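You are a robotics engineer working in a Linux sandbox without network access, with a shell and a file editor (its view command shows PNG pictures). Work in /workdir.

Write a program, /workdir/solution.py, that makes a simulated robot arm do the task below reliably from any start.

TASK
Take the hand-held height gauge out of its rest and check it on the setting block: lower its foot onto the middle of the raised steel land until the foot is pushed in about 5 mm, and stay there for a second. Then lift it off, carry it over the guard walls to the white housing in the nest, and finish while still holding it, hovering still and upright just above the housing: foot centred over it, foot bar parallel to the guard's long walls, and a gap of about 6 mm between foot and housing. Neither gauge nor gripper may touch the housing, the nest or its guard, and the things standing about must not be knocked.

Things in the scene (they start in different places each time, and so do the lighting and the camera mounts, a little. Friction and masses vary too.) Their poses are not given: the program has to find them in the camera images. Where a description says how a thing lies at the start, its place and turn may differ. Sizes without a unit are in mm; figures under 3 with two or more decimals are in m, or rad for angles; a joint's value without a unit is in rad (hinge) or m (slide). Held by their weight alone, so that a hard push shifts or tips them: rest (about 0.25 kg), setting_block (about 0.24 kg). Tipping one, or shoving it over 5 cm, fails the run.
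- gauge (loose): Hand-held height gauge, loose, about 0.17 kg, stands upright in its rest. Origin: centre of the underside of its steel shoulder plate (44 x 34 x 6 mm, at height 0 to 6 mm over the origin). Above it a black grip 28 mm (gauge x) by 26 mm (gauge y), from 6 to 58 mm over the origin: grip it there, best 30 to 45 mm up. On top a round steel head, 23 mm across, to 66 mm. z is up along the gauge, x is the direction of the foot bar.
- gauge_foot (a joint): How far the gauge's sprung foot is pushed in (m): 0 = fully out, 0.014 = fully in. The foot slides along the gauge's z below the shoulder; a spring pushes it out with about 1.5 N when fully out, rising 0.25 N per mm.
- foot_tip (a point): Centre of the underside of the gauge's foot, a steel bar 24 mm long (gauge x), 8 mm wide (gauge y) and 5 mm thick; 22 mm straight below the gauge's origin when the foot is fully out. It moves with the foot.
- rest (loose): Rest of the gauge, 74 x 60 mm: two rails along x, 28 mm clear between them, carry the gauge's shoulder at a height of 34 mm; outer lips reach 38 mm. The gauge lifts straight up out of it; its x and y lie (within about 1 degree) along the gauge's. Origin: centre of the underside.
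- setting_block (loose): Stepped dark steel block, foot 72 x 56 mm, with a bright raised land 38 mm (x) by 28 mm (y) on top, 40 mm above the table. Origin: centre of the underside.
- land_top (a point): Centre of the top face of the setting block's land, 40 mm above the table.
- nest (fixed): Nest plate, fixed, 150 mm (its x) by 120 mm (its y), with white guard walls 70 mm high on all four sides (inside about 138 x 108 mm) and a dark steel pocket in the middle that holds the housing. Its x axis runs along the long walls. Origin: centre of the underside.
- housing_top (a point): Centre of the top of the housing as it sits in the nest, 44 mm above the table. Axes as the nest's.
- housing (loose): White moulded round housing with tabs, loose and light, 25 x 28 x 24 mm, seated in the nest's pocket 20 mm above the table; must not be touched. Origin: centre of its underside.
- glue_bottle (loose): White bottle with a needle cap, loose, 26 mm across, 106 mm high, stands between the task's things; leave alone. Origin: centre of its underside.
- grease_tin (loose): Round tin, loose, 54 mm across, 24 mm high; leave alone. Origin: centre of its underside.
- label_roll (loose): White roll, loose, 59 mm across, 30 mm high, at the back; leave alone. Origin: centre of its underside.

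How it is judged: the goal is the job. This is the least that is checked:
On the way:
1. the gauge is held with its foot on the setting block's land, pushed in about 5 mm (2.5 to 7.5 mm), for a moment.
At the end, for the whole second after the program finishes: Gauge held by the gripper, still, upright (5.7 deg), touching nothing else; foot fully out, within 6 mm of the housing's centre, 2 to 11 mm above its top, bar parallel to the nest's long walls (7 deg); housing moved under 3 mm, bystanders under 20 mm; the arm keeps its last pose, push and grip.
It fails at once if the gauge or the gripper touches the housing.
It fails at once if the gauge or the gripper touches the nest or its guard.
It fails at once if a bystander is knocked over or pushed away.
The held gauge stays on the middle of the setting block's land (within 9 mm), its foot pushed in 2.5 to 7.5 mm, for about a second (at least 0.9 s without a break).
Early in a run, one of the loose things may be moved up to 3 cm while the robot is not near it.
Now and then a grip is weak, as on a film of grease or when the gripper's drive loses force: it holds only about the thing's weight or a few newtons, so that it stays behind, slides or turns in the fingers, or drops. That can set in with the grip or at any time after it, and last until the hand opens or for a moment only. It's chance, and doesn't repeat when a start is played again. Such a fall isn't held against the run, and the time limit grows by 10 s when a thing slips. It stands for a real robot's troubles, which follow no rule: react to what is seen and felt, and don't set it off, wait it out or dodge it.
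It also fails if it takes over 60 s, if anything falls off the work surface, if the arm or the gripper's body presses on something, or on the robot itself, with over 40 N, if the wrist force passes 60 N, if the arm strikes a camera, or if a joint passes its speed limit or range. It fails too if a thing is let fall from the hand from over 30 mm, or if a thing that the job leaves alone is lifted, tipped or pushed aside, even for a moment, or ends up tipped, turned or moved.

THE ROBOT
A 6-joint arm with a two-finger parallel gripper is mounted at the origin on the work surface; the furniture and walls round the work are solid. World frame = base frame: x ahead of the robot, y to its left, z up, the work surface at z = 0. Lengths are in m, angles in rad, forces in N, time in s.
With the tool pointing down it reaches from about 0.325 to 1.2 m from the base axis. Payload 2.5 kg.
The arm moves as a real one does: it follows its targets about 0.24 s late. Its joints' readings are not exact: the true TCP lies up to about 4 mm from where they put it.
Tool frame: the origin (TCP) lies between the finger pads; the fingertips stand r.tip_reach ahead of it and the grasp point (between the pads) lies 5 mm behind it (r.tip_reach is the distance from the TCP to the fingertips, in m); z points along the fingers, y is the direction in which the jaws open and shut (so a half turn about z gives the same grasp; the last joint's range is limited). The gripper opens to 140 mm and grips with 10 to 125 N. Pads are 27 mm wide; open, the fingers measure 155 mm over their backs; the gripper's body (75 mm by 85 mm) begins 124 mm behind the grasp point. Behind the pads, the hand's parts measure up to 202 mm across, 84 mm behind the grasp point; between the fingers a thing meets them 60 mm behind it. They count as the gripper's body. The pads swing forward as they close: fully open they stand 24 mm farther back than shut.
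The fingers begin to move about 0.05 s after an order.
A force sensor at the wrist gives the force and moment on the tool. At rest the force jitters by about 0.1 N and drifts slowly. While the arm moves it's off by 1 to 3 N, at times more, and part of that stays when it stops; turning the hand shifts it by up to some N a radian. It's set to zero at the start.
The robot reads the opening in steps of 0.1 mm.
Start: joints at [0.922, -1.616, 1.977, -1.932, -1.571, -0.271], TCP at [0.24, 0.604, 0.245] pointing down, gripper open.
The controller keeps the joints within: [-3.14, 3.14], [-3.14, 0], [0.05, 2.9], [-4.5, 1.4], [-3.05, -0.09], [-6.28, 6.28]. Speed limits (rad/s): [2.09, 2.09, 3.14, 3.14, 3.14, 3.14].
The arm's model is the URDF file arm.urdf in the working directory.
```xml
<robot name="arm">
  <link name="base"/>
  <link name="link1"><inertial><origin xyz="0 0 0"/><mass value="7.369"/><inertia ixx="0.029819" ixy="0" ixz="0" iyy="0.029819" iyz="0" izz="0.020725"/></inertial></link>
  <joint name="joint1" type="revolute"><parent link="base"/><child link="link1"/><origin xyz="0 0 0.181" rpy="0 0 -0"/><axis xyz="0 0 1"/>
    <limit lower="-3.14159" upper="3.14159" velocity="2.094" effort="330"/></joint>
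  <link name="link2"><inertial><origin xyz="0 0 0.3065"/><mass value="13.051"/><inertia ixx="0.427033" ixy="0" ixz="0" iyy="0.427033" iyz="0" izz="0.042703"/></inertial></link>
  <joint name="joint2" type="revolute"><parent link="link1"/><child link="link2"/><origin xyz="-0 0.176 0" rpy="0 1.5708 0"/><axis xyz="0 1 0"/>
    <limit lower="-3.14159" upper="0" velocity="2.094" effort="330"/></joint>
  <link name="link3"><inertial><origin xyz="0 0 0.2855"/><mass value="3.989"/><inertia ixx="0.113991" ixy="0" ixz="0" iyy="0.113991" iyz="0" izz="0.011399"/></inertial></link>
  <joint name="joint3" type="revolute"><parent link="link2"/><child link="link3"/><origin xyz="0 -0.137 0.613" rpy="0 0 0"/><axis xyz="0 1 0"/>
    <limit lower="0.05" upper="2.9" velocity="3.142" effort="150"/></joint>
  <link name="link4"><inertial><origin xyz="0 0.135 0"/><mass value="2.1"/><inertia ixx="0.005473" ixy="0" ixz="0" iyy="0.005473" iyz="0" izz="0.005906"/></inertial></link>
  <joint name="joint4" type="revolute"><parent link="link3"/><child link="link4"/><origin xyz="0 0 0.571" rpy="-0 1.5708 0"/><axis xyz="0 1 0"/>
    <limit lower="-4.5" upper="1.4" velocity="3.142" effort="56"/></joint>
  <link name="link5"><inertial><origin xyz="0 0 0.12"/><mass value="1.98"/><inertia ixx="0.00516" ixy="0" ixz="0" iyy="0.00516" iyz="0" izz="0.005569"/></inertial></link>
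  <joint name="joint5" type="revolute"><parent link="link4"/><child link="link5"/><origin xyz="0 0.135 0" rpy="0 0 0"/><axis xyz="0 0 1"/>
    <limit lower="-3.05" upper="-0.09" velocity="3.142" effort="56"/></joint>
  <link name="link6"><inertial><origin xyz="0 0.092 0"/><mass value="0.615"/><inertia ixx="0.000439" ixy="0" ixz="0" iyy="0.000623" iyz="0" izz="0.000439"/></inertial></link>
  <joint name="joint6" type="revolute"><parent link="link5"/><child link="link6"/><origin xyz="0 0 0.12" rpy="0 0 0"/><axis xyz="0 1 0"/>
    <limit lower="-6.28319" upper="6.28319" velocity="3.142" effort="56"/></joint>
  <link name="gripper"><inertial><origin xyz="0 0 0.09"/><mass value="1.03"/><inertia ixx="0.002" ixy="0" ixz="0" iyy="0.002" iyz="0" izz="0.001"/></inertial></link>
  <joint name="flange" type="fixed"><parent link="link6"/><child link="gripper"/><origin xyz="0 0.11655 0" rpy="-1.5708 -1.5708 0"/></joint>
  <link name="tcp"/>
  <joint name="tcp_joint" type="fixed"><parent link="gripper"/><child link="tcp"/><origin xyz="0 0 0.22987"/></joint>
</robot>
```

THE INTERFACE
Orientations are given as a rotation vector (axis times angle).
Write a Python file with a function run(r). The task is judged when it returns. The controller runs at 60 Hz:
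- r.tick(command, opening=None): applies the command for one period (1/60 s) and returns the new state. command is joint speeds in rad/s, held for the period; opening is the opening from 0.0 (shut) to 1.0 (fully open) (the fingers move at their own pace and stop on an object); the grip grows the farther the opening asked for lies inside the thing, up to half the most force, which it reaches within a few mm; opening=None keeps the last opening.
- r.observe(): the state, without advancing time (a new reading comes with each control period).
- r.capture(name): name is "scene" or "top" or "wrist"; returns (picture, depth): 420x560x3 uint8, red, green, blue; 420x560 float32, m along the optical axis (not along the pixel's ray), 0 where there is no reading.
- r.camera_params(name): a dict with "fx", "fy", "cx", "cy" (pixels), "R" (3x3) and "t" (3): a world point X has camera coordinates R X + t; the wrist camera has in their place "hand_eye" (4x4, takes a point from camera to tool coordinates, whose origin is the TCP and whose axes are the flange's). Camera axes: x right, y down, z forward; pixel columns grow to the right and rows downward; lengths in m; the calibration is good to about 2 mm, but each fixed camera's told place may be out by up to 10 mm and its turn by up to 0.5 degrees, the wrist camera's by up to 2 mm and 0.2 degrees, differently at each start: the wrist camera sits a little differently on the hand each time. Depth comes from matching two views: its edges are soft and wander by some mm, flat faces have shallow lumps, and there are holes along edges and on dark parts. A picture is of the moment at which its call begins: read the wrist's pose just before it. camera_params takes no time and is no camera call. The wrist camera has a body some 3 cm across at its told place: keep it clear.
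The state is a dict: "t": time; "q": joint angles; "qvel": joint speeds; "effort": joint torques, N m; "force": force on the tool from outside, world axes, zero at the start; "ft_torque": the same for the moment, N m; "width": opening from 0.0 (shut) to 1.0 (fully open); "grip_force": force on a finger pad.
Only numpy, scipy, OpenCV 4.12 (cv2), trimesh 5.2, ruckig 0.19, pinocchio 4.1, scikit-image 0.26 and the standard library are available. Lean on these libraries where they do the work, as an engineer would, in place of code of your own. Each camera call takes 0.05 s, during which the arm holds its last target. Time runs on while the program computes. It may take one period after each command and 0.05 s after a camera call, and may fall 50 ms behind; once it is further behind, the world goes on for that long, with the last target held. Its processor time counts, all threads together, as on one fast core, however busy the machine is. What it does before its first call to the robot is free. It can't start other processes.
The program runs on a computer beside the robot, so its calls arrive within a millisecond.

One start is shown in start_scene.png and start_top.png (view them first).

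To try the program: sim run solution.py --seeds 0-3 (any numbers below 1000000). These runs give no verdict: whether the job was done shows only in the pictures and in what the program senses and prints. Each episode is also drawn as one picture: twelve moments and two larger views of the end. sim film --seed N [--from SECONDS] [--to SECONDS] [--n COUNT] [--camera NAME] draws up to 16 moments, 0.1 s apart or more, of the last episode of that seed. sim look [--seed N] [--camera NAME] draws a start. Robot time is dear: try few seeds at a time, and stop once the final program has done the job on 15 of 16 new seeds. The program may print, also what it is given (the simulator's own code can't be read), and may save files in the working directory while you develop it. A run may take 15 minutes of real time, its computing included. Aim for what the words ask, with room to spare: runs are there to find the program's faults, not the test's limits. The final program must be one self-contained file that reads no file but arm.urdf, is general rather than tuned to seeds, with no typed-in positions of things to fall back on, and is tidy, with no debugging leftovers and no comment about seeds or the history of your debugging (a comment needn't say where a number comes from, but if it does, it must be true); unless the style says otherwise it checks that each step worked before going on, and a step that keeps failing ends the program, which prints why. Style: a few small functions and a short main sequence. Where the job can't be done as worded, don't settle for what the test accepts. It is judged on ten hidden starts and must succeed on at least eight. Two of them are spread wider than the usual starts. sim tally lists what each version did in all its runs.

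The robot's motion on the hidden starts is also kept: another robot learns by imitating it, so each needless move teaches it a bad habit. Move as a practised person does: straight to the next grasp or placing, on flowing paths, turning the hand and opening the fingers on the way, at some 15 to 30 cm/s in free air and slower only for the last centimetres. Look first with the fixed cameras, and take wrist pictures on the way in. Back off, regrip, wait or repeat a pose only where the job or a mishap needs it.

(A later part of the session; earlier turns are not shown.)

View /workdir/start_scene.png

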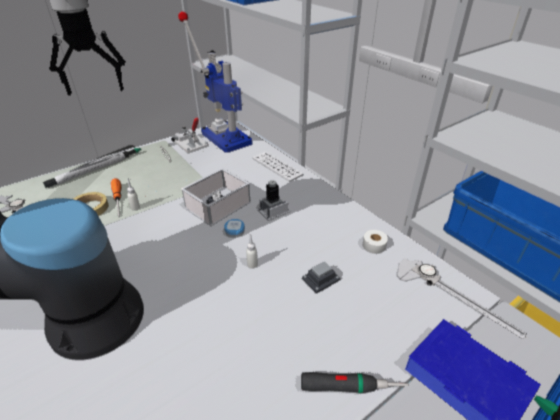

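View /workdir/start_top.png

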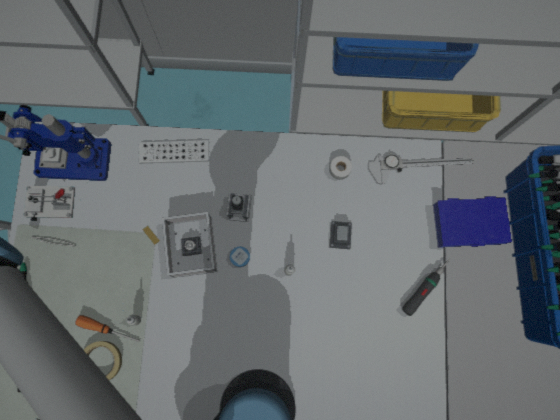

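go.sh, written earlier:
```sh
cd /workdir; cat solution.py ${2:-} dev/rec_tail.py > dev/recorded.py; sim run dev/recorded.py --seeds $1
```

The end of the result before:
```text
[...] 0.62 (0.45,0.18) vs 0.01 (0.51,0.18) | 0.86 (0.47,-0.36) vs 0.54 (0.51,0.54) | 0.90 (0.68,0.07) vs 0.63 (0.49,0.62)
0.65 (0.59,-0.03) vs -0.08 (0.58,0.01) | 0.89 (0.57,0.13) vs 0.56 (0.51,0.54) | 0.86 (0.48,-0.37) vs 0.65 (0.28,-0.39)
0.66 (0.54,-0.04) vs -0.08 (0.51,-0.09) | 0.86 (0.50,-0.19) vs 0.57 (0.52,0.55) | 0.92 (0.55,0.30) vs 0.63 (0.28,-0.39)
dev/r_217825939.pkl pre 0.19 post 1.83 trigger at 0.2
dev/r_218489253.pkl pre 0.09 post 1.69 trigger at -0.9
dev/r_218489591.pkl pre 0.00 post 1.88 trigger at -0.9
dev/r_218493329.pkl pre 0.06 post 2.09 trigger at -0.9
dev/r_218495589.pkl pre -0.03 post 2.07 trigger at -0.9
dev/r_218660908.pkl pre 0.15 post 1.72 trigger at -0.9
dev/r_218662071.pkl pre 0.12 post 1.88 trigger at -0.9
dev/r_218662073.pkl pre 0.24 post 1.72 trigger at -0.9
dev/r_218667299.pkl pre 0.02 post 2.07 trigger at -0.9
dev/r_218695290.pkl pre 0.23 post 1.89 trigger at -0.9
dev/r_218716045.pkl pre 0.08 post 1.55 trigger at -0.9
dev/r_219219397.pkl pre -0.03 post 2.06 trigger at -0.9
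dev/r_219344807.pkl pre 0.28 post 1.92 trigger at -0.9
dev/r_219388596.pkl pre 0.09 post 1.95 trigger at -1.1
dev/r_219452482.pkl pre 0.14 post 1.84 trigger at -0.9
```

```bash
cd /workdir; cat > dev/drop.py <<'E'

_tick_run = run
def run(r):
    tick=r.tick; st={'t0':None,'done':False}; delay,dur,op=map(float,open('dev/delay').read().split())
    def t2(c,o=None):
        s=r.observe()
        if st['t0'] is None and s['grip_force']>3: st['t0']=s['t']
        if st['t0'] is not None and delay<s['t']-st['t0']<delay+dur and not st['done']:
            if o==0: o=op
            else: st['done']=True
        return tick(c,o)
    r.tick=t2
    _tick_run(r)
E
F='DBG survey\|drawn\|DBG pads\|1 run'
echo 4.4 3 .181 > dev/delay; bash dev/go.sh 7 dev/drop.py | grep -v "$F"; echo 6.6 .075 .2 > dev/delay; bash dev/go.sh 0 dev/drop.py | grep -v "$F";  echo 6.9 .12 .23 > dev/delay; bash dev/go.sh 3 dev/drop.py | grep -v "$F"
```

```text
seed 7: ran (13.53 s, 0.2 s of it while the program computed)
  peaks (forces smoothed over 0.04 s; joint_speed as a share of its limit): {'wrist_N': 14.67, 'joint_speed': 0.31}
  printed:
    DBG find gauge 0.89 0.98 [393.7 195.7   2.1] 3.6
    DBG refine gauge 0.98 [393.2 195.4   2.2] 4.0
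    DBG grip 3.6083 0.026124615797758103 61.89083218574524
    DBG find setting block 0.94 1.0 [546.6  82.2   1.9] 30.1
    DBG refine setting block 0.97 [545.4  82.5   1.8] 31.3
    DBG contact 0.0010928638846927352
    DBG pushed 0.004778166410386621 2.592049183309371
    8.1 s: the grip is too weak to lift the gauge; gripping again.
    DBG grip 9.075 0.0261946566400528 64.15021419525146
    DBG find nest 0.52 0.95 [ 471.  -183.7    2. ] -9.1
    DBG refine nest 0.95 [ 468.8 -184.1    1.7] -9.6
    DBG refine nest 0.97 [ 469.8 -183.9    2.2] -9.7
    DBG final [1.14615961 0.12639207 0.37454671] 0.06376266687410737
    Done: the gauge is checked and hovers over the housing.
    dev/r_219599556.pkl
seed 0: ran (29.56 s, 0.39 s of it while the program computed)
  peaks (forces smoothed over 0.04 s; joint_speed as a share of its limit): {'wrist_N': 11.68, 'joint_speed': 0.54}
  printed:
    DBG find gauge 0.9 0.96 [551.9 386.8   2.6] -24.4
    DBG refine gauge 0.98 [551.5 386.6   2.7] -24.5
    DBG grip 3.4167 0.026134099491596223 62.196757793426514
    DBG find setting block 0.94 0.99 [526.6  21.8   1.6] -4.0
    DBG refine setting block 0.98 [525.1  21.3   2. ] -2.7
    DBG contact 0.0010863812294372166
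    DBG pushed 0.005033897470926155 2.6005190000693266
    10.1 s: the gauge left the fingers; gripping again.
    DBG find nest 0.74 0.93 [ 430.8 -334.9    1.9] -22.0
    DBG find setting block 0.83 1.0 [523.6  21.8   2. ] -6.6
    DBG fallen [0.47 0.47 0.47 0.47 0.88 0.87 0.96 0.96]
    DBG gauge   R =
      -0.842246 -0.00098518    0.539092
        0.53771   0.0700537    0.840214
     -0.0385932    0.997543  -0.0584727
      p =  0.479408 -0.207614 0.0190528
    
    DBG touching 0
    DBG grip 15.325 0.027022451984538197 60.8210317592966
    DBG refine gauge 0.97 [558.4 382.3   3.8] -24.5
    DBG grip 22.9917 0.028102961365950998 61.35359245003201
    DBG miss nest 0.2521782
    DBG find nest 0.57 0.98 [ 430.8 -340.8    2.2] -22.0
    DBG refine nest 0.94 [ 429.8 -340.9    1.9] -22.1
    DBG refine nest 0.97 [ 430.2 -340.6    2.3] -22.0
    DBG final [0.5337805  0.16903801 0.15499531] 0.09828933850561901
    Done: the gauge is checked and hovers over the housing.
    dev/r_219669654.pkl
seed 3: ran (28.84 s, 0.42 s of it while the program computed)
  peaks (forces smoothed over 0.04 s; joint_speed as a share of its limit): {'wrist_N': 14.02, 'joint_speed': 0.54}
  printed:
    DBG find gauge 0.91 0.97 [599.9 -87.8   2.7] 14.0
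    DBG refine gauge 0.97 [599.9 -87.9   2.7] 12.1
    DBG grip 4.7917 0.02612938641405106 62.04472303390503
    DBG find setting block 0.95 0.99 [531.2 267.3   2.3] 2.0
    DBG refine setting block 0.98 [531.4 266.5   2.3] 2.7
    DBG contact 0.0008293557603213514
    DBG pushed 0.004944271039700514 2.8252959127993718
    11.8 s: the gauge left the fingers; gripping again.
    DBG find nest 0.5 0.96 [ 420.4 -250.6    2. ] 1.6
    DBG miss setting block 2.623659e-16
    DBG fallen [0.44 0.44 0.44 0.44 0.94 0.96 0.83 0.84]
    DBG gauge   R =
      0.939736 0.00830615    -0.3418
     -0.340912 -0.0532042  -0.938588
    -0.0259812   0.998549 -0.0471662
      p =  0.485834 -0.071956 0.0184808
    
    DBG touching 0
    DBG grip 16.7083 0.026914024493649547 61.61369334353367
    DBG refine gauge 0.98 [603.7 -89.6   2.6] 13.2
    DBG grip 24.325 0.02836276110582738 61.15358405894767
    DBG find nest 0.5 0.95 [ 421.7 -251.9    1.8] 1.0
    DBG refine nest 0.94 [ 421.3 -252.     1.9] 1.1
    DBG refine nest 0.97 [ 421.3 -252.2    2.5] 0.8
    DBG final [ 0.11897104 -0.20459479  0.34240395] 0.21606301139147452
    Done: the gauge is checked and hovers over the housing.
    dev/r_219736778.pkl
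```

```bash
cd /workdir; cp solution.py dev/with_debug.py; python3 - <<'E'
s=''.join(l for l in open('solution.py') if 'DBG' not in l and 'print(len(head)' not in l)
open('solution.py','w').write(s)
E
wc -l solution.py; cat solution.py
```

```text
643 solution.py
"""Check a height gauge on its setting block, then hold it just above the housing in the nest.

The top camera finds the things roughly. On the way in, the wrist camera fits box models to them
and to the gauge in the hand, so that its calibration errors cancel. The land is found by touch.
"""
from dataclasses import dataclass

import cv2
import numpy as np
import pinocchio as pin
import ruckig
from scipy.optimize import least_squares
from scipy.spatial import KDTree

DT = 1 / 60
CELL = 0.005                        # of the height maps
FOOT = 0.022                        # gauge origin above its foot tip
SEAT, LAND, HOUSING = 0.034, 0.040, 0.044
CARRY = 0.135 + FOOT                # height of the gauge origin that clears bottle and guard
PUSH, GAP = 0.005, 0.006
STROKE, OPEN, AJAR = 0.140, 0.060, 0.040
FIRM, WEAK, TOUCH = 55, 25, 2       # pad force: of a sound grip, of one that may not hold, of any
QUARTERS = np.pi / 2 * np.arange(4)


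class Failure(Exception):
    """The job cannot go on."""


class Slip(Exception):
    """The gauge has moved in the fingers or left them."""


# ---------------------------------------------------------------- geometry

def pose(xyz=(0, 0, 0), yaw=0.0, pitch=0.0, roll=0.0):
    return pin.SE3(pin.rpy.rpyToMatrix(roll, pitch, yaw), np.array(xyz, float))


def raised(frame, by):
    return pose([0, 0, by]) * frame


def yaw_of(frame):
    return np.arctan2(frame.rotation[1, 0], frame.rotation[0, 0])


def angle(a, b):
    return np.linalg.norm(pin.log3(a.rotation.T @ b.rotation))


def apart(a, b):
    return np.linalg.norm(a.translation - b.translation)


def local(points, frame):
    return (points - frame.translation) @ frame.rotation


def shape(*boxes):
    """Boxes (length, width, bottom, top[, x, y]) in mm -> their centres and half sizes in m."""
    length, width, z0, z1, x, y = np.array([(*box, 0, 0)[:6] for box in boxes]).T / 1000
    return np.stack([np.c_[x, y, (z0 + z1) / 2], np.c_[length, width, z1 - z0] / 2], 1)


def distance(points, boxes, frame):
    """Signed distance of points from a shape placed at frame."""
    centres, halves = boxes.transpose(1, 2, 0)[..., None].copy()
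    beyond = np.abs(local(points, frame).T.copy()[:, None] - centres) - halves
    return (np.sqrt((np.maximum(beyond, 0) ** 2).sum(0)) + np.minimum(beyond.max(0), 0)).min(0)


GAUGE = shape((44, 34, 0, 6), (28, 26, 6, 58), (21, 21, 58, 66), (24, 8, -22, -17), (6, 6, -17, 0))
REST = shape((74, 60, 0, 6), (62, 15, 6, 35, 0, 21.5), (62, 15, 6, 35, 0, -21.5))
GAUGE_IN_REST = np.r_[REST, GAUGE[:3] + [[0, 0, SEAT], [0, 0, 0]]]
BLOCK = shape((72, 56, 0, 11), (50, 40, 11, 31), (38, 28, 31, 40))
NEST = shape((150, 120, 0, 6), (46, 46, 6, 27), (22, 22, 27, 36), (146, 3, 6, 70, 0, 57),
             (146, 3, 6, 70, 0, -57), (3, 116, 6, 70, 72, 0), (3, 116, 6, 70, -72, 0))
TABLE = shape((400, 400, -50, 0))
HAND = shape((27, 56, -55, 14), (40, 126, -130, -55), (90, 110, -400, -130), (40, 40, -235, -195, 75, -15))
GRIP = pose([0, 0, 0.033], roll=np.pi)      # the gauge in tool coordinates, held from above


# ---------------------------------------------------------------- motion

def round_base(tool):
    """The tool pose, pushed smoothly outwards where the wrist would come too near the base."""
    wrist = (tool * pose([0, 0, -0.346])).translation * [1, 1, 0]
    inside = max(0.33 - np.linalg.norm(wrist), 0)
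    return pose(wrist / np.linalg.norm(wrist) * (inside - 0.025 * np.tanh(inside / 0.025))) * tool


class Arm:
    """Adds up overlapping straight moves of the TCP, so that corners and corrections blend."""

    def __init__(self, r):
        self.r, self.state = r, r.observe()
        self.model = pin.buildModelFromUrdf("arm.urdf")
        self.data, self.tcp = self.model.createData(), self.model.getFrameId("tcp")
        self.q = self.state["q"].copy()
        self.origin = self.goal = self.forward(self.q)
        self.moves, self.clock, self.opening = [], 0.0, OPEN
        self.held = self.grasped = None     # the gauge in tool coordinates: now, and when gripped
        self.seen = None                    # its world pose in the last picture

    def forward(self, q):
        pin.framesForwardKinematics(self.model, self.data, q)
        return self.data.oMf[self.tcp].copy()

    def towards(self, q, goal, most):
        """A joint step from q towards a tool pose, no larger than `most` in any joint."""
        now = self.forward(q)
        error = np.r_[goal.translation - now.translation, pin.log3(goal.rotation @ now.rotation.T)]
        jacobian = pin.computeFrameJacobian(self.model, self.data, q, self.tcp, pin.LOCAL_WORLD_ALIGNED)
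        change = np.linalg.solve(jacobian, error)
        return change / max(1, np.abs(change).max() / most)

    def allows(self, q):
        return np.all((q > self.model.lowerPositionLimit + 0.1) & (q < self.model.upperPositionLimit - 0.1))

    def reaches(self, goal):
        q = self.q.copy()
        for _ in range(20):
            q += self.towards(q, round_base(goal), 0.3)
        return self.allows(q) and apart(self.forward(q), goal) < 0.002

    def tool(self):
        return self.forward(self.r.observe()["q"])

    def span(self):
        """Width of what is between the pads, allowing for their give."""
        return self.state["width"] * STROKE + self.state["grip_force"] * 3.1e-5

    def go(self, goal, speed=0.28):
        shift = goal.translation - self.goal.translation
        turn = pin.log3(goal.rotation @ self.goal.rotation.T)
        length = max(np.linalg.norm(shift), 0.2 * np.linalg.norm(turn), 1e-6)
        limits, profile = ruckig.InputParameter(1), ruckig.Trajectory(1)
        limits.target_position = [length]
        limits.max_velocity, limits.max_acceleration, limits.max_jerk = [speed], [0.8], [5.0]
        ruckig.Ruckig(1).calculate(limits, profile)
        self.moves.append((self.clock, profile, shift / length, turn / length))
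        self.goal = goal

    def step(self, pace=1.0):
        self.clock += pace * DT
        position, rotation = self.origin.translation.copy(), self.origin.rotation
        for start, profile, shift, turn in self.moves:
            s = profile.at_time(min(self.clock - start, profile.duration))[0][0]
            position, rotation = position + s * shift, pin.exp3(s * turn) @ rotation
        change = self.towards(self.q, round_base(pin.SE3(rotation, position)), 1.7 * DT)
        if not self.allows(self.q + change):
            raise Failure("the path leaves the range of a joint")
        self.q += change
        self.state = self.r.tick(change / DT, self.opening / STROKE)
        if self.held is not None and self.span() < 0.0245:
            self.held = None
            raise Slip("the gauge left the fingers")

    def left(self):
        return max((start + profile.duration for start, profile, *_ in self.moves), default=0) - self.clock

    def follow(self, left=0.0):
        """Run the moves until `left` seconds of them remain; less than 0 lets the arm settle."""
        while self.left() > left:
            self.step()

    def wait(self, seconds):
        for _ in range(round(seconds / DT)):
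            self.step()

    def halt(self):
        for pace in np.linspace(1, 0, 10):
            self.step(pace)
        self.origin = self.goal = self.forward(self.q)
        self.moves = []


# ---------------------------------------------------------------- vision

def unproject(depth, camera, keep):
    v, u = np.nonzero(keep)
    z = depth[v, u].astype(float)
    return np.c_[(u - camera["cx"]) / camera["fx"] * z, (v - camera["cy"]) / camera["fy"] * z, z]


def thin(points, count):
    return points[::max(1, round(len(points) / count))]


def table_height(points):
    return np.median(points[np.abs(points[:, 2]) < 0.012, 2])


def raster(points, values, corner, size):
    """The largest value that falls into each cell of a map of the table."""
    cells = np.rint((points[:, :2] - corner) / CELL).astype(int)
    inside = ((cells >= 0) & (cells < size)).all(1)
    image = np.zeros(size, np.float32)
    np.maximum.at(image, tuple(cells[inside].T), np.float32(values[inside]))
    return image


def search(heights, seen, corner, boxes, penalty=0):
    """A shape's best (score, pose) in a height map for each turn, best first. Perfect and all seen is 1."""
    def soften(image):
        return cv2.GaussianBlur(cv2.dilate(image, np.ones((3, 3))), (0, 0), 0.8)

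    def overlap(image, kernel):
        return cv2.matchTemplate(image, np.float32(kernel), cv2.TM_CCORR)

    seen, matches = soften(seen), []
    heights = soften(heights * (heights > 0.01)) / np.maximum(seen, 0.01)
    n = int(np.hypot(*boxes[0, 1, :2]) / CELL) + 2
    grid = np.mgrid[-n:n + 1, -n:n + 1, :1].reshape(3, -1).T * CELL
    for yaw in np.radians(np.arange(-90, 90, 10)):
        xy = local(grid, pose(yaw=yaw)).T[:2]
        covered = (np.abs(xy - boxes[:, 0, :2, None]) < boxes[:, 1, :2, None] + 0.001).all(1)
        model = soften(np.float32(covered * boxes.sum(1)[:, 2:]).max(0).reshape(2 * n + 1, -1))
        # model ** 2 - 2 * (heights - model) ** 2, summed over the seen cells
        gain = (4 * overlap(seen * heights, model) - 2 * overlap(seen * heights ** 2, model > 0.001)
                - overlap(seen, model ** 2))
        score = np.pad(gain / (model ** 2).sum(), n, constant_values=-1) - penalty
        cell = np.unravel_index(score.argmax(), score.shape)
        matches.append((score[cell], pose([*(corner + CELL * np.array(cell)), 0], yaw)))
    return sorted(matches, key=lambda match: -match[0])


def fit(points, boxes, start, free):
    """Fit a shape by the free ones of x, y, z and the turns about them -> share of points on it, pose."""
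    def moved(x):
        change = np.zeros(6)
        change[free] = x
        return pin.SE3(pin.exp3(30 * change[3:]) @ start.rotation, start.translation + change[:3])

    def misfit(x):
        d = distance(points, boxes, moved(x))
        return d / np.sqrt(1 + np.abs(d) / 0.002 + (d / 0.005) ** 2)

    if len(points) < 60:
        return 0.0, start
    found = moved(least_squares(misfit, np.zeros(len(free)), x_scale=0.005, max_nfev=15, ftol=1e-4).x)
    return np.mean(np.abs(distance(points, boxes, found)) < 0.003), found


@dataclass
class Thing:
    """Something that stands on the table, and where it was last seen."""
    name: str
    boxes: np.ndarray
    place: pin.SE3
    good_score: float       # of a search in which enough of it is in view

    def fitted(self, points, start):
        points = points[(np.abs(local(points, start)[:, :2]) < self.boxes[0, 1, :2] + 0.008).all(1)]
        low = points[:, 2] < 0.018
        sample = np.r_[thin(points[low], 150), thin(points[~low], 450)]
        return fit(sample, np.r_[self.boxes, TABLE], start, [0, 1, 2, 5])

    def find(self, points, strictness=1.0):
        """Search wrist points for it within some 5 cm of its place."""
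        n = int(np.hypot(*self.boxes[0, 1, :2]) / CELL) + 13
        corner = self.place.translation[:2] - n * CELL
        points = points[points[:, 2] < self.boxes.sum(1)[:, 2].max() + 0.012]
        heights = raster(points, np.maximum(points[:, 2], 0.001), corner, (2 * n + 1,) * 2)
        matches = search(heights, np.sign(heights), corner, self.boxes)
        score, best = matches[0]
        if score < strictness * self.good_score:
            return False
        crosswise = next(place for _, place in matches if abs(np.sin(angle(place, best))) > 0.9)
        table = table_height(points)
        share, place = max((self.fitted(points, raised(start, table)) for start in (best, crosswise)),
                           key=lambda result: result[0])
        if share > 0.85:
            self.place = place
        return share > 0.85

    def refine(self, points):
        share, place = self.fitted(points, self.place)
        if share > 0.8 and apart(place, self.place) < 0.012:
            self.place = place
        elif not self.find(points, 0.6):
            raise Failure(f"the {self.name} is not where it was seen")


@dataclass
class Scene:
    nest: Thing
    rest: Thing
    block: Thing
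    clutter: np.ndarray     # raised points of all but gauge, rest and block


def levelled(points):
    """The points with their heights taken from the table's plane."""
    sample, plane = thin(points[np.hypot(*points.T[:2]) < 0.8], 4000), np.zeros(3)
    terms = np.c_[sample[:, :2], np.ones(len(sample))]
    for band in (0.03, 0.012, 0.006):
        flat = np.abs(sample[:, 2] - terms @ plane) < band
        plane = np.linalg.lstsq(terms[flat], sample[flat, 2])[0]
    return np.c_[points[:, :2], points[:, 2] - points[:, :2] @ plane[:2] - plane[2]]


def survey(r):
    """Find nest, gauge and block in the top camera's height map. None is coloured; the block is dark."""
    (picture, depth), camera = r.capture("top"), r.camera_params("top")
    points = levelled(local(unproject(depth, camera, depth > 0), pin.SE3(camera["R"], camera["t"])))
    colours, corner, size = picture[depth > 0], np.array([0.1, -0.7]), (160, 280)
    coloured = cv2.blur(raster(points, np.ptp(colours, axis=1), corner, size), (5, 5)) / 255
    light = raster(points, colours.max(1), corner, size)
    pale = np.clip(cv2.blur(light, (9, 9)) / np.maximum(cv2.medianBlur(np.uint8(light), 31), 1) - 0.75, 0, 1)
    points = points[(points[:, 2] > 0.01) & (points[:, 2] < 0.4)]
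    things, taken = [], []
    for name, boxes, penalty, good_score in (("nest", NEST, 0, 0.28), ("gauge", GAUGE_IN_REST, coloured, 0.7),
                                             ("setting block", BLOCK, coloured + pale, 0.7)):
        heights = raster(points, np.minimum(points[:, 2], 0.15) * ~np.any(taken, 0), corner, size)
        score, place = search(heights, np.ones_like(heights), corner, boxes, penalty)[0]
        if score < 0.25:
            raise Failure(f"the top camera does not see the {name}")
        things.append(Thing(name, boxes, place, good_score))
        taken.append(distance(points * [1, 1, 0], boxes[:1], place) < 0.012)
    return Scene(*things, thin(points[(points[:, 2] > 0.015) & ~np.any(taken[1:], 0)], 8000))


def wrist_points(arm):
    """The tool's pose and the wrist camera's points in tool coordinates, without smeared edges."""
    tool = arm.tool()
    depth, camera = arm.r.capture("wrist")[1], arm.r.camera_params("wrist")
    keep = (depth > 0) & (cv2.dilate(depth, np.ones((5, 5))) - depth < 0.010)
    keep[1::2] = keep[:, 1::2] = False
    return tool, local(unproject(depth, camera, keep), pin.SE3(camera["hand_eye"]).inverse())


def between_pads(tool, points, guess):
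    """The gauge in tool coordinates if it is near the guess or has slid down from there, else None."""
    points = points[np.abs(points[:, 1]) < 0.014]
    points = points[np.linalg.norm(points - guess.translation, axis=1) < 0.09]
    middle = thin(points[np.abs(points[:, 1]) < 0.009], 500)
    down = -tool.rotation[2] * [1, 0, 1]
    start = max((pose(down * slide) * guess for slide in np.arange(-0.01, 0.04, 0.0025)),
                key=lambda frame: np.sum(np.abs(distance(middle, GAUGE, frame)) < 0.002))
    middle = middle[distance(middle, GAUGE, start) < 0.006]
    share, found = fit(middle, GAUGE, start, [0, 2, 4])
    if angle(found, guess) < np.radians(3):
        share, found = fit(middle, GAUGE, start, [0, 2])
    head = points[np.linalg.norm((local(points, found) - [0, 0, 0.066]) / [0.014, 0.014, 0.003], axis=1) < 1]
    if len(head) > 200:                     # shows how far the camera is off sideways
        found.translation[1] = head[:, 1].mean()
    return found if share > 0.7 else None


def look(arm, wary=True):
    """World points round the hand. Measures the held gauge too and, if wary, reports its sliding."""
    tool, points = wrist_points(arm)
    outside = points[:, 2] > 0.02
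    if arm.held is not None:
        found, force = between_pads(tool, points, arm.held), arm.state["grip_force"]
        if found is None and force < TOUCH:
            arm.held = None
            raise Slip("the gauge left the fingers")
        if found is not None:
            arm.held, arm.seen = found, tool * found
        slid = max(apart(arm.held, arm.grasped), 0.05 * angle(arm.held, arm.grasped))
        if wary and (found is None or slid > (0.012 if force > FIRM else 0.003)):
            raise Slip("the gauge slid in the fingers")
        outside &= np.linalg.norm(points - arm.held.translation, axis=1) > 0.035
    return local(points[outside], tool.inverse())


def fallen_gauge(points, scene):
    """Pose of the gauge among the wrist points that nothing known explains, or None."""
    table = table_height(points)
    points = points[(points[:, 2] > table + 0.008) & (points[:, 2] < 0.14)]
    for thing in (scene.nest, scene.rest, scene.block):
        points = points[distance(points, thing.boxes, thing.place) > 0.005]
    points = points[KDTree(scene.clutter[:, :2]).query(points[:, :2])[0] > 0.012]
    corner = np.array([-1.0, -1.0])
    count, labels = cv2.connectedComponents(np.uint8(raster(points, points[:, 2], corner, (400, 400)) > 0))
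    label = labels[tuple(np.clip(np.rint((points[:, :2] - corner) / CELL).astype(int), 0, 399).T)]
    fits = []
    for blob in (thin(points[label == k], 400) for k in range(1, count) if np.sum(label == k) > 200):
        centre, top = blob.mean(0), np.percentile(blob[:, 2], 95)
        along = np.linalg.svd(blob[:, :2] - centre[:2], full_matrices=False)[2][0]
        yaw = np.arctan2(along[1], along[0])
        starts = [pose([*centre[:2], top - 0.066], yaw + turn / 2) for turn in QUARTERS]
        starts += [pose(centre - [0, 0, 0.012], yaw + end, np.pi / 2) * pose([0, 0, -0.027], side)
                   for end in QUARTERS[::2] for side in QUARTERS[:2]]
        fits += [fit(blob, GAUGE, start, list(range(6))) for start in starts]
    fits = [(share, gauge) for share, gauge in fits if (gauge * GRIP).translation[2] > table + 0.010]
    share, gauge = max(fits, key=lambda result: result[0], default=(0, None))
    return gauge if share > 0.85 else None


# ---------------------------------------------------------------- skills

def easiest(arm, tools, obstacles, margin):
    """Of some tool poses, a reachable one that clears the obstacles, with the camera facing ahead."""
    def cost(tool):
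        near = obstacles[np.abs(obstacles - tool.translation).max(1) < 0.35]
        touching = np.sum(distance(near, HAND, tool) < margin)
        return angle(tool, pose(roll=np.pi)) + 0.2 * angle(tool, arm.goal) + 0.2 * touching

    for tool in sorted(tools, key=cost):
        if arm.reaches(tool):
            return tool
    raise Failure("the arm cannot reach there")


def nearest(arm, tools):
    return min(tools, key=lambda tool: angle(tool, arm.goal))


def over(arm, scene, thing, height):
    """The tool poses that have the gauge, held or yet to be gripped, upright at a height over a thing."""
    if arm.held is None:
        hold, yaws = GRIP, yaw_of(thing.place) + QUARTERS
    else:
        hold, yaws = arm.held, yaw_of((thing if thing is scene.rest else scene.nest).place) + QUARTERS[::2]
    return [pose(thing.place.translation + [0, 0, height], yaw) * hold.inverse() for yaw in yaws]


def fly(arm, scene, thing, height):
    arm.go(raised(easiest(arm, over(arm, scene, thing, height), scene.clutter, 0.015), CARRY - height))


def aim(arm, scene, thing, height, speed=0.2):
    arm.go(nearest(arm, over(arm, scene, thing, height)), speed)


def approach(arm, scene, thing, height):
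    """Fly to a thing and start down to a height over it, correcting by wrist pictures on the way."""
    fly(arm, scene, thing, height)
    for left, strictness in ((0.45, 1.0), (0.1, 0.8), (-0.3, 0.6)):
        arm.follow(left)
        if thing.find(look(arm), strictness):
            break
    else:
        raise Failure(f"the wrist camera does not see the {thing.name}")
    aim(arm, scene, thing, CARRY)
    arm.follow(0.4)
    aim(arm, scene, thing, height)
    arm.follow(0.35)
    thing.refine(look(arm))
    aim(arm, scene, thing, height)


def grip(arm, guess=None):
    """Close on the gauge and measure how it is held. A slantwise grip needs a guess of that."""
    arm.follow(-0.2)
    arm.opening = 0.0
    for _ in range(60):
        arm.step()
        if arm.state["grip_force"] > TOUCH:
            break
    arm.wait(0.1)
    if not 0.0245 < arm.span() < 0.030:
        raise Slip("the fingers did not close on the gauge's grip")
    if guess is None:                       # from above: the width tells the 28 mm side from the 26 mm one
        guess = GRIP * pose(yaw=np.pi / 2 * (arm.span() > 0.0272))
    tool, points = wrist_points(arm)
    arm.held = arm.grasped = between_pads(tool, points, guess)
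    if arm.held is None:
        raise Slip("the gauge is not seen in the fingers")
    arm.seen = tool * arm.held


def lift(arm, wary=True):
    """Start up to carrying height, and see that the gauge comes along."""
    start = arm.tool()
    arm.go(raised(arm.goal, max(CARRY - (arm.goal * arm.held).translation[2], 0)))
    while arm.left() > 0.45:
        if wary and arm.state["grip_force"] < WEAK and apart(arm.tool(), start) < 0.002:
            raise Slip("the grip is too weak to lift the gauge")
        arm.step()
    look(arm, wary)


def touch_down(arm, expected):
    """Creep down until the force steps up -> the gauge's height then, and the force before."""
    arm.follow(0.1)
    arm.go(raised(arm.goal, expected - PUSH - (arm.goal * arm.held).translation[2]), 0.012)
    forces = []
    while arm.left() > -0.3:
        arm.step()
        forces.append(arm.state["force"][2])
        height = (arm.tool() * arm.held).translation[2]
        unloaded = np.median(forces[-24:])
        if height < expected + 0.003 and min(forces[-3:]) > unloaded + 1.0:
            return height + 0.0005, unloaded
    look(arm)
    raise Failure("the foot does not meet the land")


def put_back(arm, scene):
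    """Stand the gauge in its rest again."""
    arm.halt()
    if np.hypot(*((arm.goal * arm.held).translation - scene.rest.place.translation)[:2]) > 0.01:
        lift(arm, wary=False)
        arm.follow(0.25)
        fly(arm, scene, scene.rest, SEAT)
        arm.follow(0.2)
    look(arm, wary=False)
    aim(arm, scene, scene.rest, SEAT + FOOT + 0.008)
    arm.follow()
    scene.rest.refine(look(arm, wary=False))
    aim(arm, scene, scene.rest, SEAT + 0.0015, 0.05)
    arm.follow(-0.3)
    look(arm, wary=False)


def standing(arm, scene):
    """The held gauge's pose if the rest or the land carries it, else None."""
    if arm.held is not None:
        gauge = arm.seen
        for thing, height in ((scene.rest, SEAT), (scene.block, LAND + FOOT)):
            offset = gauge.translation - thing.place.translation - [0, 0, height]
            if np.hypot(*offset[:2]) < 0.01 and offset[2] < 0.006:
                return pose(gauge.translation - [0, 0, offset[2]], yaw_of(gauge))
    return None


def release(arm, scene):
    """Let go -> the gauge's pose if it is seen to stay standing, else None."""
    gauge = standing(arm, scene)
    arm.held, arm.opening = None, AJAR
    arm.halt()
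    if gauge is not None:
        tool, points = wrist_points(arm)
        found = between_pads(tool, points, tool.inverse() * gauge)
        if found is not None and apart(tool * found, gauge) < 0.006:
            return gauge
    return None


def seek(arm, scene):
    """Look for the gauge from above the place where it was lost -> its pose, and the points seen."""
    above = pose([*arm.goal.translation[:2], 0.25], yaw_of(arm.goal), roll=np.pi)
    arm.go(raised(arm.goal, 0.25 - arm.goal.translation[2]))
    for back in (0.0, 0.14):
        arm.follow(0.3)
        arm.opening = STROKE
        arm.go(above * pose([-back, 0, 0]))
        arm.follow(-0.3)
        points = look(arm)
        for thing in (scene.nest, scene.block):
            thing.find(points)
        gauge = fallen_gauge(points, scene)
        if gauge is not None:
            return gauge, points
    raise Failure("the gauge is lost")


def retrieve(arm, scene):
    """Grip the gauge where it has come to rest: from above if it stands, slantwise if it lies."""
    gauge, points = seek(arm, scene)
    if gauge.rotation[2, 2] > np.cos(np.radians(6)):
        gauge = pose(gauge.translation, yaw_of(gauge))
    lies = gauge.rotation[2, 2] < np.cos(np.radians(40))
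    slanted = [pose([side, 0, 0.033], pitch=np.radians(52), roll=np.pi) for side in (0.009, 0.013, 0.017)]
    holds = slanted if lies else [GRIP.inverse()]
    tools = [gauge * pose(yaw=turn) * hold for turn in QUARTERS for hold in holds]
    obstacles = np.r_[thin(points[distance(points, GAUGE, gauge) > 0.007], 20000), scene.clutter]
    tool = easiest(arm, [tool for tool in tools if tool.rotation[2, 2] < -0.5], obstacles, 0.002)
    if np.sum(distance(obstacles, HAND, tool) < 0) > 8:
        raise Failure("there is no room to grip the fallen gauge")
    arm.opening = AJAR
    arm.go(raised(tool, 0.18 - tool.translation[2]))
    arm.follow(0.2)
    arm.go(tool, 0.15)
    arm.follow(-0.6)
    grip(arm, tool.inverse() * gauge if lies else None)


# ---------------------------------------------------------------- steps of the job

def pick_up(arm, scene):
    approach(arm, scene, scene.rest, SEAT)
    scene.rest.boxes = REST
    grip(arm)


def check_on_block(arm, scene):
    lift(arm)
    approach(arm, scene, scene.block, LAND + FOOT + 0.006)
    contact, unloaded = touch_down(arm, scene.block.place.translation[2] + LAND + FOOT)
    for _ in range(3):
        arm.go(raised(arm.goal, contact - PUSH - (arm.goal * arm.held).translation[2]), 0.012)
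        arm.follow()
        arm.wait(1.1)
        look(arm)
        pushed = contact - (arm.tool() * arm.held).translation[2]
        if abs(pushed - PUSH) < 0.0015 and 1.5 < arm.state["force"][2] - unloaded < 4.5:
            return
    raise Failure("the foot does not stay pushed in")


def hover_over_housing(arm, scene):
    height = HOUSING + GAP + FOOT
    lift(arm)
    approach(arm, scene, scene.nest, height)
    for _ in range(3):
        arm.follow(-0.45)
        scene.nest.refine(look(arm))
        tool = nearest(arm, over(arm, scene, scene.nest, height))
        if apart(tool, arm.tool()) < 0.0025 and angle(tool, arm.tool()) < np.radians(3):
            return
        arm.go(tool, 0.03)
    raise Failure("the gauge does not settle over the housing")


def regrip(arm, scene):
    """After a slip: get the gauge standing, and grip it afresh from above."""
    for _ in range(3):
        if arm.held is not None and standing(arm, scene) is None:
            put_back(arm, scene)
        gauge = release(arm, scene)
        if gauge is None:
            retrieve(arm, scene)
        else:
            arm.go(nearest(arm, [gauge * pose(yaw=turn) * GRIP.inverse() for turn in QUARTERS]), 0.15)
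            grip(arm)
        if arm.held.rotation[2, 2] < -0.95:
            return
    raise Failure("the gauge does not stay upright")


def run(r):
    arm, steps = Arm(r), [pick_up, check_on_block, hover_over_housing]
    try:
        scene = survey(r)
        for _ in range(7):
            try:
                while steps:
                    steps[0](arm, scene)
                    steps.pop(0)
                print("Done: the gauge is checked and hovers over the housing.")
                return
            except Slip as slip:
                print(f"{arm.state['t']:.1f} s: {slip}; gripping again.")
                steps = [regrip] + [step for step in steps if step not in (pick_up, regrip)]
        raise Failure("the gauge keeps slipping")
    except Failure as failure:
        print(f"Stopped: {failure}.")
```

```bash
cd /workdir; python3 - <<'E'
s=open('solution.py').read()
def rep(a,b):
    global s
    assert s.count(a)==1,(s.count(a),a)
    s=s.replace(a,b)
a=s.index("def lift(");b=s.index("def touch_down(")
s=s[:a]+'''def set_height(arm, height, speed):
    """Move the held gauge straight up or down."""
    arm.go(raised(arm.goal, height - (arm.goal * arm.held).translation[2]), speed)


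def lift(arm):
    """Start up to carrying height, and see and feel that the gauge comes along."""
    set_height(arm, CARRY, CRUISE)
    while arm.left() > 0.45 and arm.state["grip_force"] > WEAK:
        arm.step()
    weak = arm.state["grip_force"] <= WEAK
    look(arm)
    if weak:
        raise Slip("the grip has gone too weak to carry the gauge")


'''+s[b:]
rep("    arm.go(raised(arm.goal, expected - PUSH - (arm.goal * arm.held).translation[2]), 0.012)\n","    set_height(arm, expected - PUSH, CREEP)\n")
rep("        arm.go(raised(arm.goal, contact - PUSH - (arm.goal * arm.held).translation[2]), 0.012)\n","        set_height(arm, contact - PUSH, CREEP)\n")
rep("speed=0.28","speed=CRUISE")
rep("PUSH, GAP = 0.005, 0.006\n","PUSH, GAP = 0.005, 0.006            # of the foot: in on the land, and over the housing\nCRUISE, CREEP = 0.28, 0.012         # m/s\n")
rep("STROKE, OPEN, AJAR = 0.140, 0.060, 0.040\n","STROKE, OPEN, AJAR = 0.140, 0.060, 0.040    # finger openings\n")
rep("SEAT, LAND, HOUSING = 0.034, 0.040, 0.044\n","SEAT, LAND, HOUSING = 0.034, 0.040, 0.044   # tops of the rest's rails, the land and the housing\n")
a=s.index("def put_back(");b=s.index("def seek(")
s=s[:a]+'''# ---------------------------------------------------------------- recovery from a slip

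def seat_below(scene, gauge):
    """The pose of an upright gauge once set straight down in the rest or on the land, else None."""
    for thing, height in ((scene.rest, SEAT), (scene.block, LAND + FOOT)):
        seat = pose([*gauge.translation[:2], thing.place.translation[2] + height], yaw_of(gauge))
        if apart(seat, raised(thing.place, height)) < 0.01 and angle(seat, gauge) < 0.3:
            return seat
    return None


def put_down(arm, scene):
    """Stand the held gauge where it is, or else in its rest -> its pose there."""
    seat = seat_below(scene, arm.seen)
    if seat is not None and apart(seat, arm.seen) < 0.007:
        return seat
    arm.halt()
    if seat is None:
        set_height(arm, CARRY, CRUISE)
        arm.follow(0.25)
        fly(arm, scene, scene.rest, SEAT)
        arm.follow(0.2)
        look(arm, wary=False)
        aim(arm, scene, scene.rest, SEAT + FOOT + 0.008)
        arm.follow()
        scene.rest.refine(look(arm, wary=False))
        seat = raised(scene.rest.place, SEAT)
    else:
        look(arm, wary=False)
    arm.go(nearest(arm, [raised(seat, 0.0015) * pose(yaw=turn) * arm.held.inverse() for turn in QUARTERS[::2]]), 0.1)
    arm.follow(-0.4)
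    return pose(seat.translation, yaw_of(arm.goal * arm.held))


def stands_at(arm, seat):
    tool, points = wrist_points(arm)
    found = between_pads(tool, points, tool.inverse() * seat)
    return found is not None and apart(tool * found, seat) < 0.008


'''+s[b:]
a=s.index("        if arm.held is not None and standing");b=s.index("        if arm.held.rotation[2, 2] < -0.95")
s=s[:a]+'''        seat = None if arm.held is None else put_down(arm, scene)
        arm.held, arm.opening = None, AJAR
        arm.halt()
        if seat is not None and stands_at(arm, seat):
            arm.go(nearest(arm, [seat * pose(yaw=turn) * GRIP.inverse() for turn in QUARTERS]), 0.15)
            grip(arm)
        else:
            retrieve(arm, scene)
'''+s[b:]
rep("    return pose(seat.translation, yaw_of(arm.goal * arm.held))\n","    return arm.goal * arm.held\n")
rep("    return arm.goal * arm.held\n","    return raised(arm.goal * arm.held, -0.0015)\n")
rep('''def fly(arm, scene, thing, height):
''','''def fly(arm, scene, thing, height):
    """Set off at carrying height, with the hand turned as suits the given height over the thing."""
''')
rep('''def aim(arm, scene, thing, height, speed=0.2):
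    arm.go(nearest(arm, over(arm, scene, thing, height)), speed)''','''def aim(arm, scene, thing, height):
    """Head for a height over the thing's latest place, keeping the turn of the hand chosen before."""
    arm.go(nearest(arm, over(arm, scene, thing, height)), 0.2)''')
rep('''< 4.5:
            return
''','''< 4.5:
            print(f"Checked on the block, foot pushed in {1000 * pushed:.1f} mm.")
            return
''')
rep('''        if apart(tool, arm.tool()) < 0.0025 and angle(tool, arm.tool()) < np.radians(3):
            return
''','''        off, turned = apart(tool, arm.tool()), np.degrees(angle(tool, arm.tool()))
        if off < 0.0025 and turned < 3:
            print(f"Hovering over the housing, {1000 * off:.1f} mm and {turned:.1f} deg from the aim.")
            return
''')
rep('''                print("Done: the gauge is checked and hovers over the housing.")
''','')
rep('''        """Width of what''','''        """Width of what''')
rep('''    def go(self, goal, speed=CRUISE):
''','''    def go(self, goal, speed=CRUISE):
        """Start a move from the last goal to a new one, on top of the moves still running."""
''')
rep('''    def step(self, pace=1.0):
''','''    def step(self, pace=1.0):
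        """One control period along the moves."""
''')
rep('''    def halt(self):
''','''    def halt(self):
        """Brake along the path and forget the rest of it."""
''')
rep('''    def refine(self, points):
''','''    def refine(self, points):
        """Correct its place from a closer look."""
''')
rep('''def pick_up(arm, scene):
''','''def pick_up(arm, scene):
    """Grip the gauge in its rest."""
''')
rep('''def check_on_block(arm, scene):
''','''def check_on_block(arm, scene):
    """Carry the gauge to the land and keep its foot pushed in for a second."""
''')
rep('''def hover_over_housing(arm, scene):
''','''def hover_over_housing(arm, scene):
    """Carry the gauge into the nest and come to rest just above the housing."""
''')
open('solution.py','w').write(s)
E
F='drawn\|1 run'
echo 0.55 3 .181 > dev/delay; bash dev/go.sh 7 dev/drop.py | grep -v "$F"; echo 5.0 3 .181 > dev/delay; bash dev/go.sh 7 dev/drop.py | grep -v "$F";  echo 1.7 .12 .23 > dev/delay; bash dev/go.sh 1 dev/drop.py | grep -v "$F"
```

```text
seed 7: ran (15.87 s, 0.29 s of it while the program computed)
  peaks (forces smoothed over 0.04 s; joint_speed as a share of its limit): {'wrist_N': 15.06, 'joint_speed': 0.31}
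  printed:
    4.2 s: the grip has gone too weak to carry the gauge; gripping again.
    Checked on the block, foot pushed in 4.9 mm.
    Hovering over the housing, 1.2 mm and 1.0 deg from the aim.
    dev/r_219843645.pkl
seed 7: ran (12.52 s, 0.15 s of it while the program computed)
  peaks (forces smoothed over 0.04 s; joint_speed as a share of its limit): {'wrist_N': 14.82, 'joint_speed': 0.31}
  printed:
    Checked on the block, foot pushed in 5.1 mm.
    Hovering over the housing, 1.0 mm and 0.3 deg from the aim.
    dev/r_219879919.pkl
seed 1: ran (30.32 s, 0.63 s of it while the program computed)
  peaks (forces smoothed over 0.04 s; joint_speed as a share of its limit): {'wrist_N': 16.83, 'joint_speed': 0.58}
  printed:
    6.7 s: the gauge left the fingers; gripping again.
    Checked on the block, foot pushed in 5.0 mm.
    Hovering over the housing, 0.5 mm and 0.1 deg from the aim.
    dev/r_219943680.pkl
```

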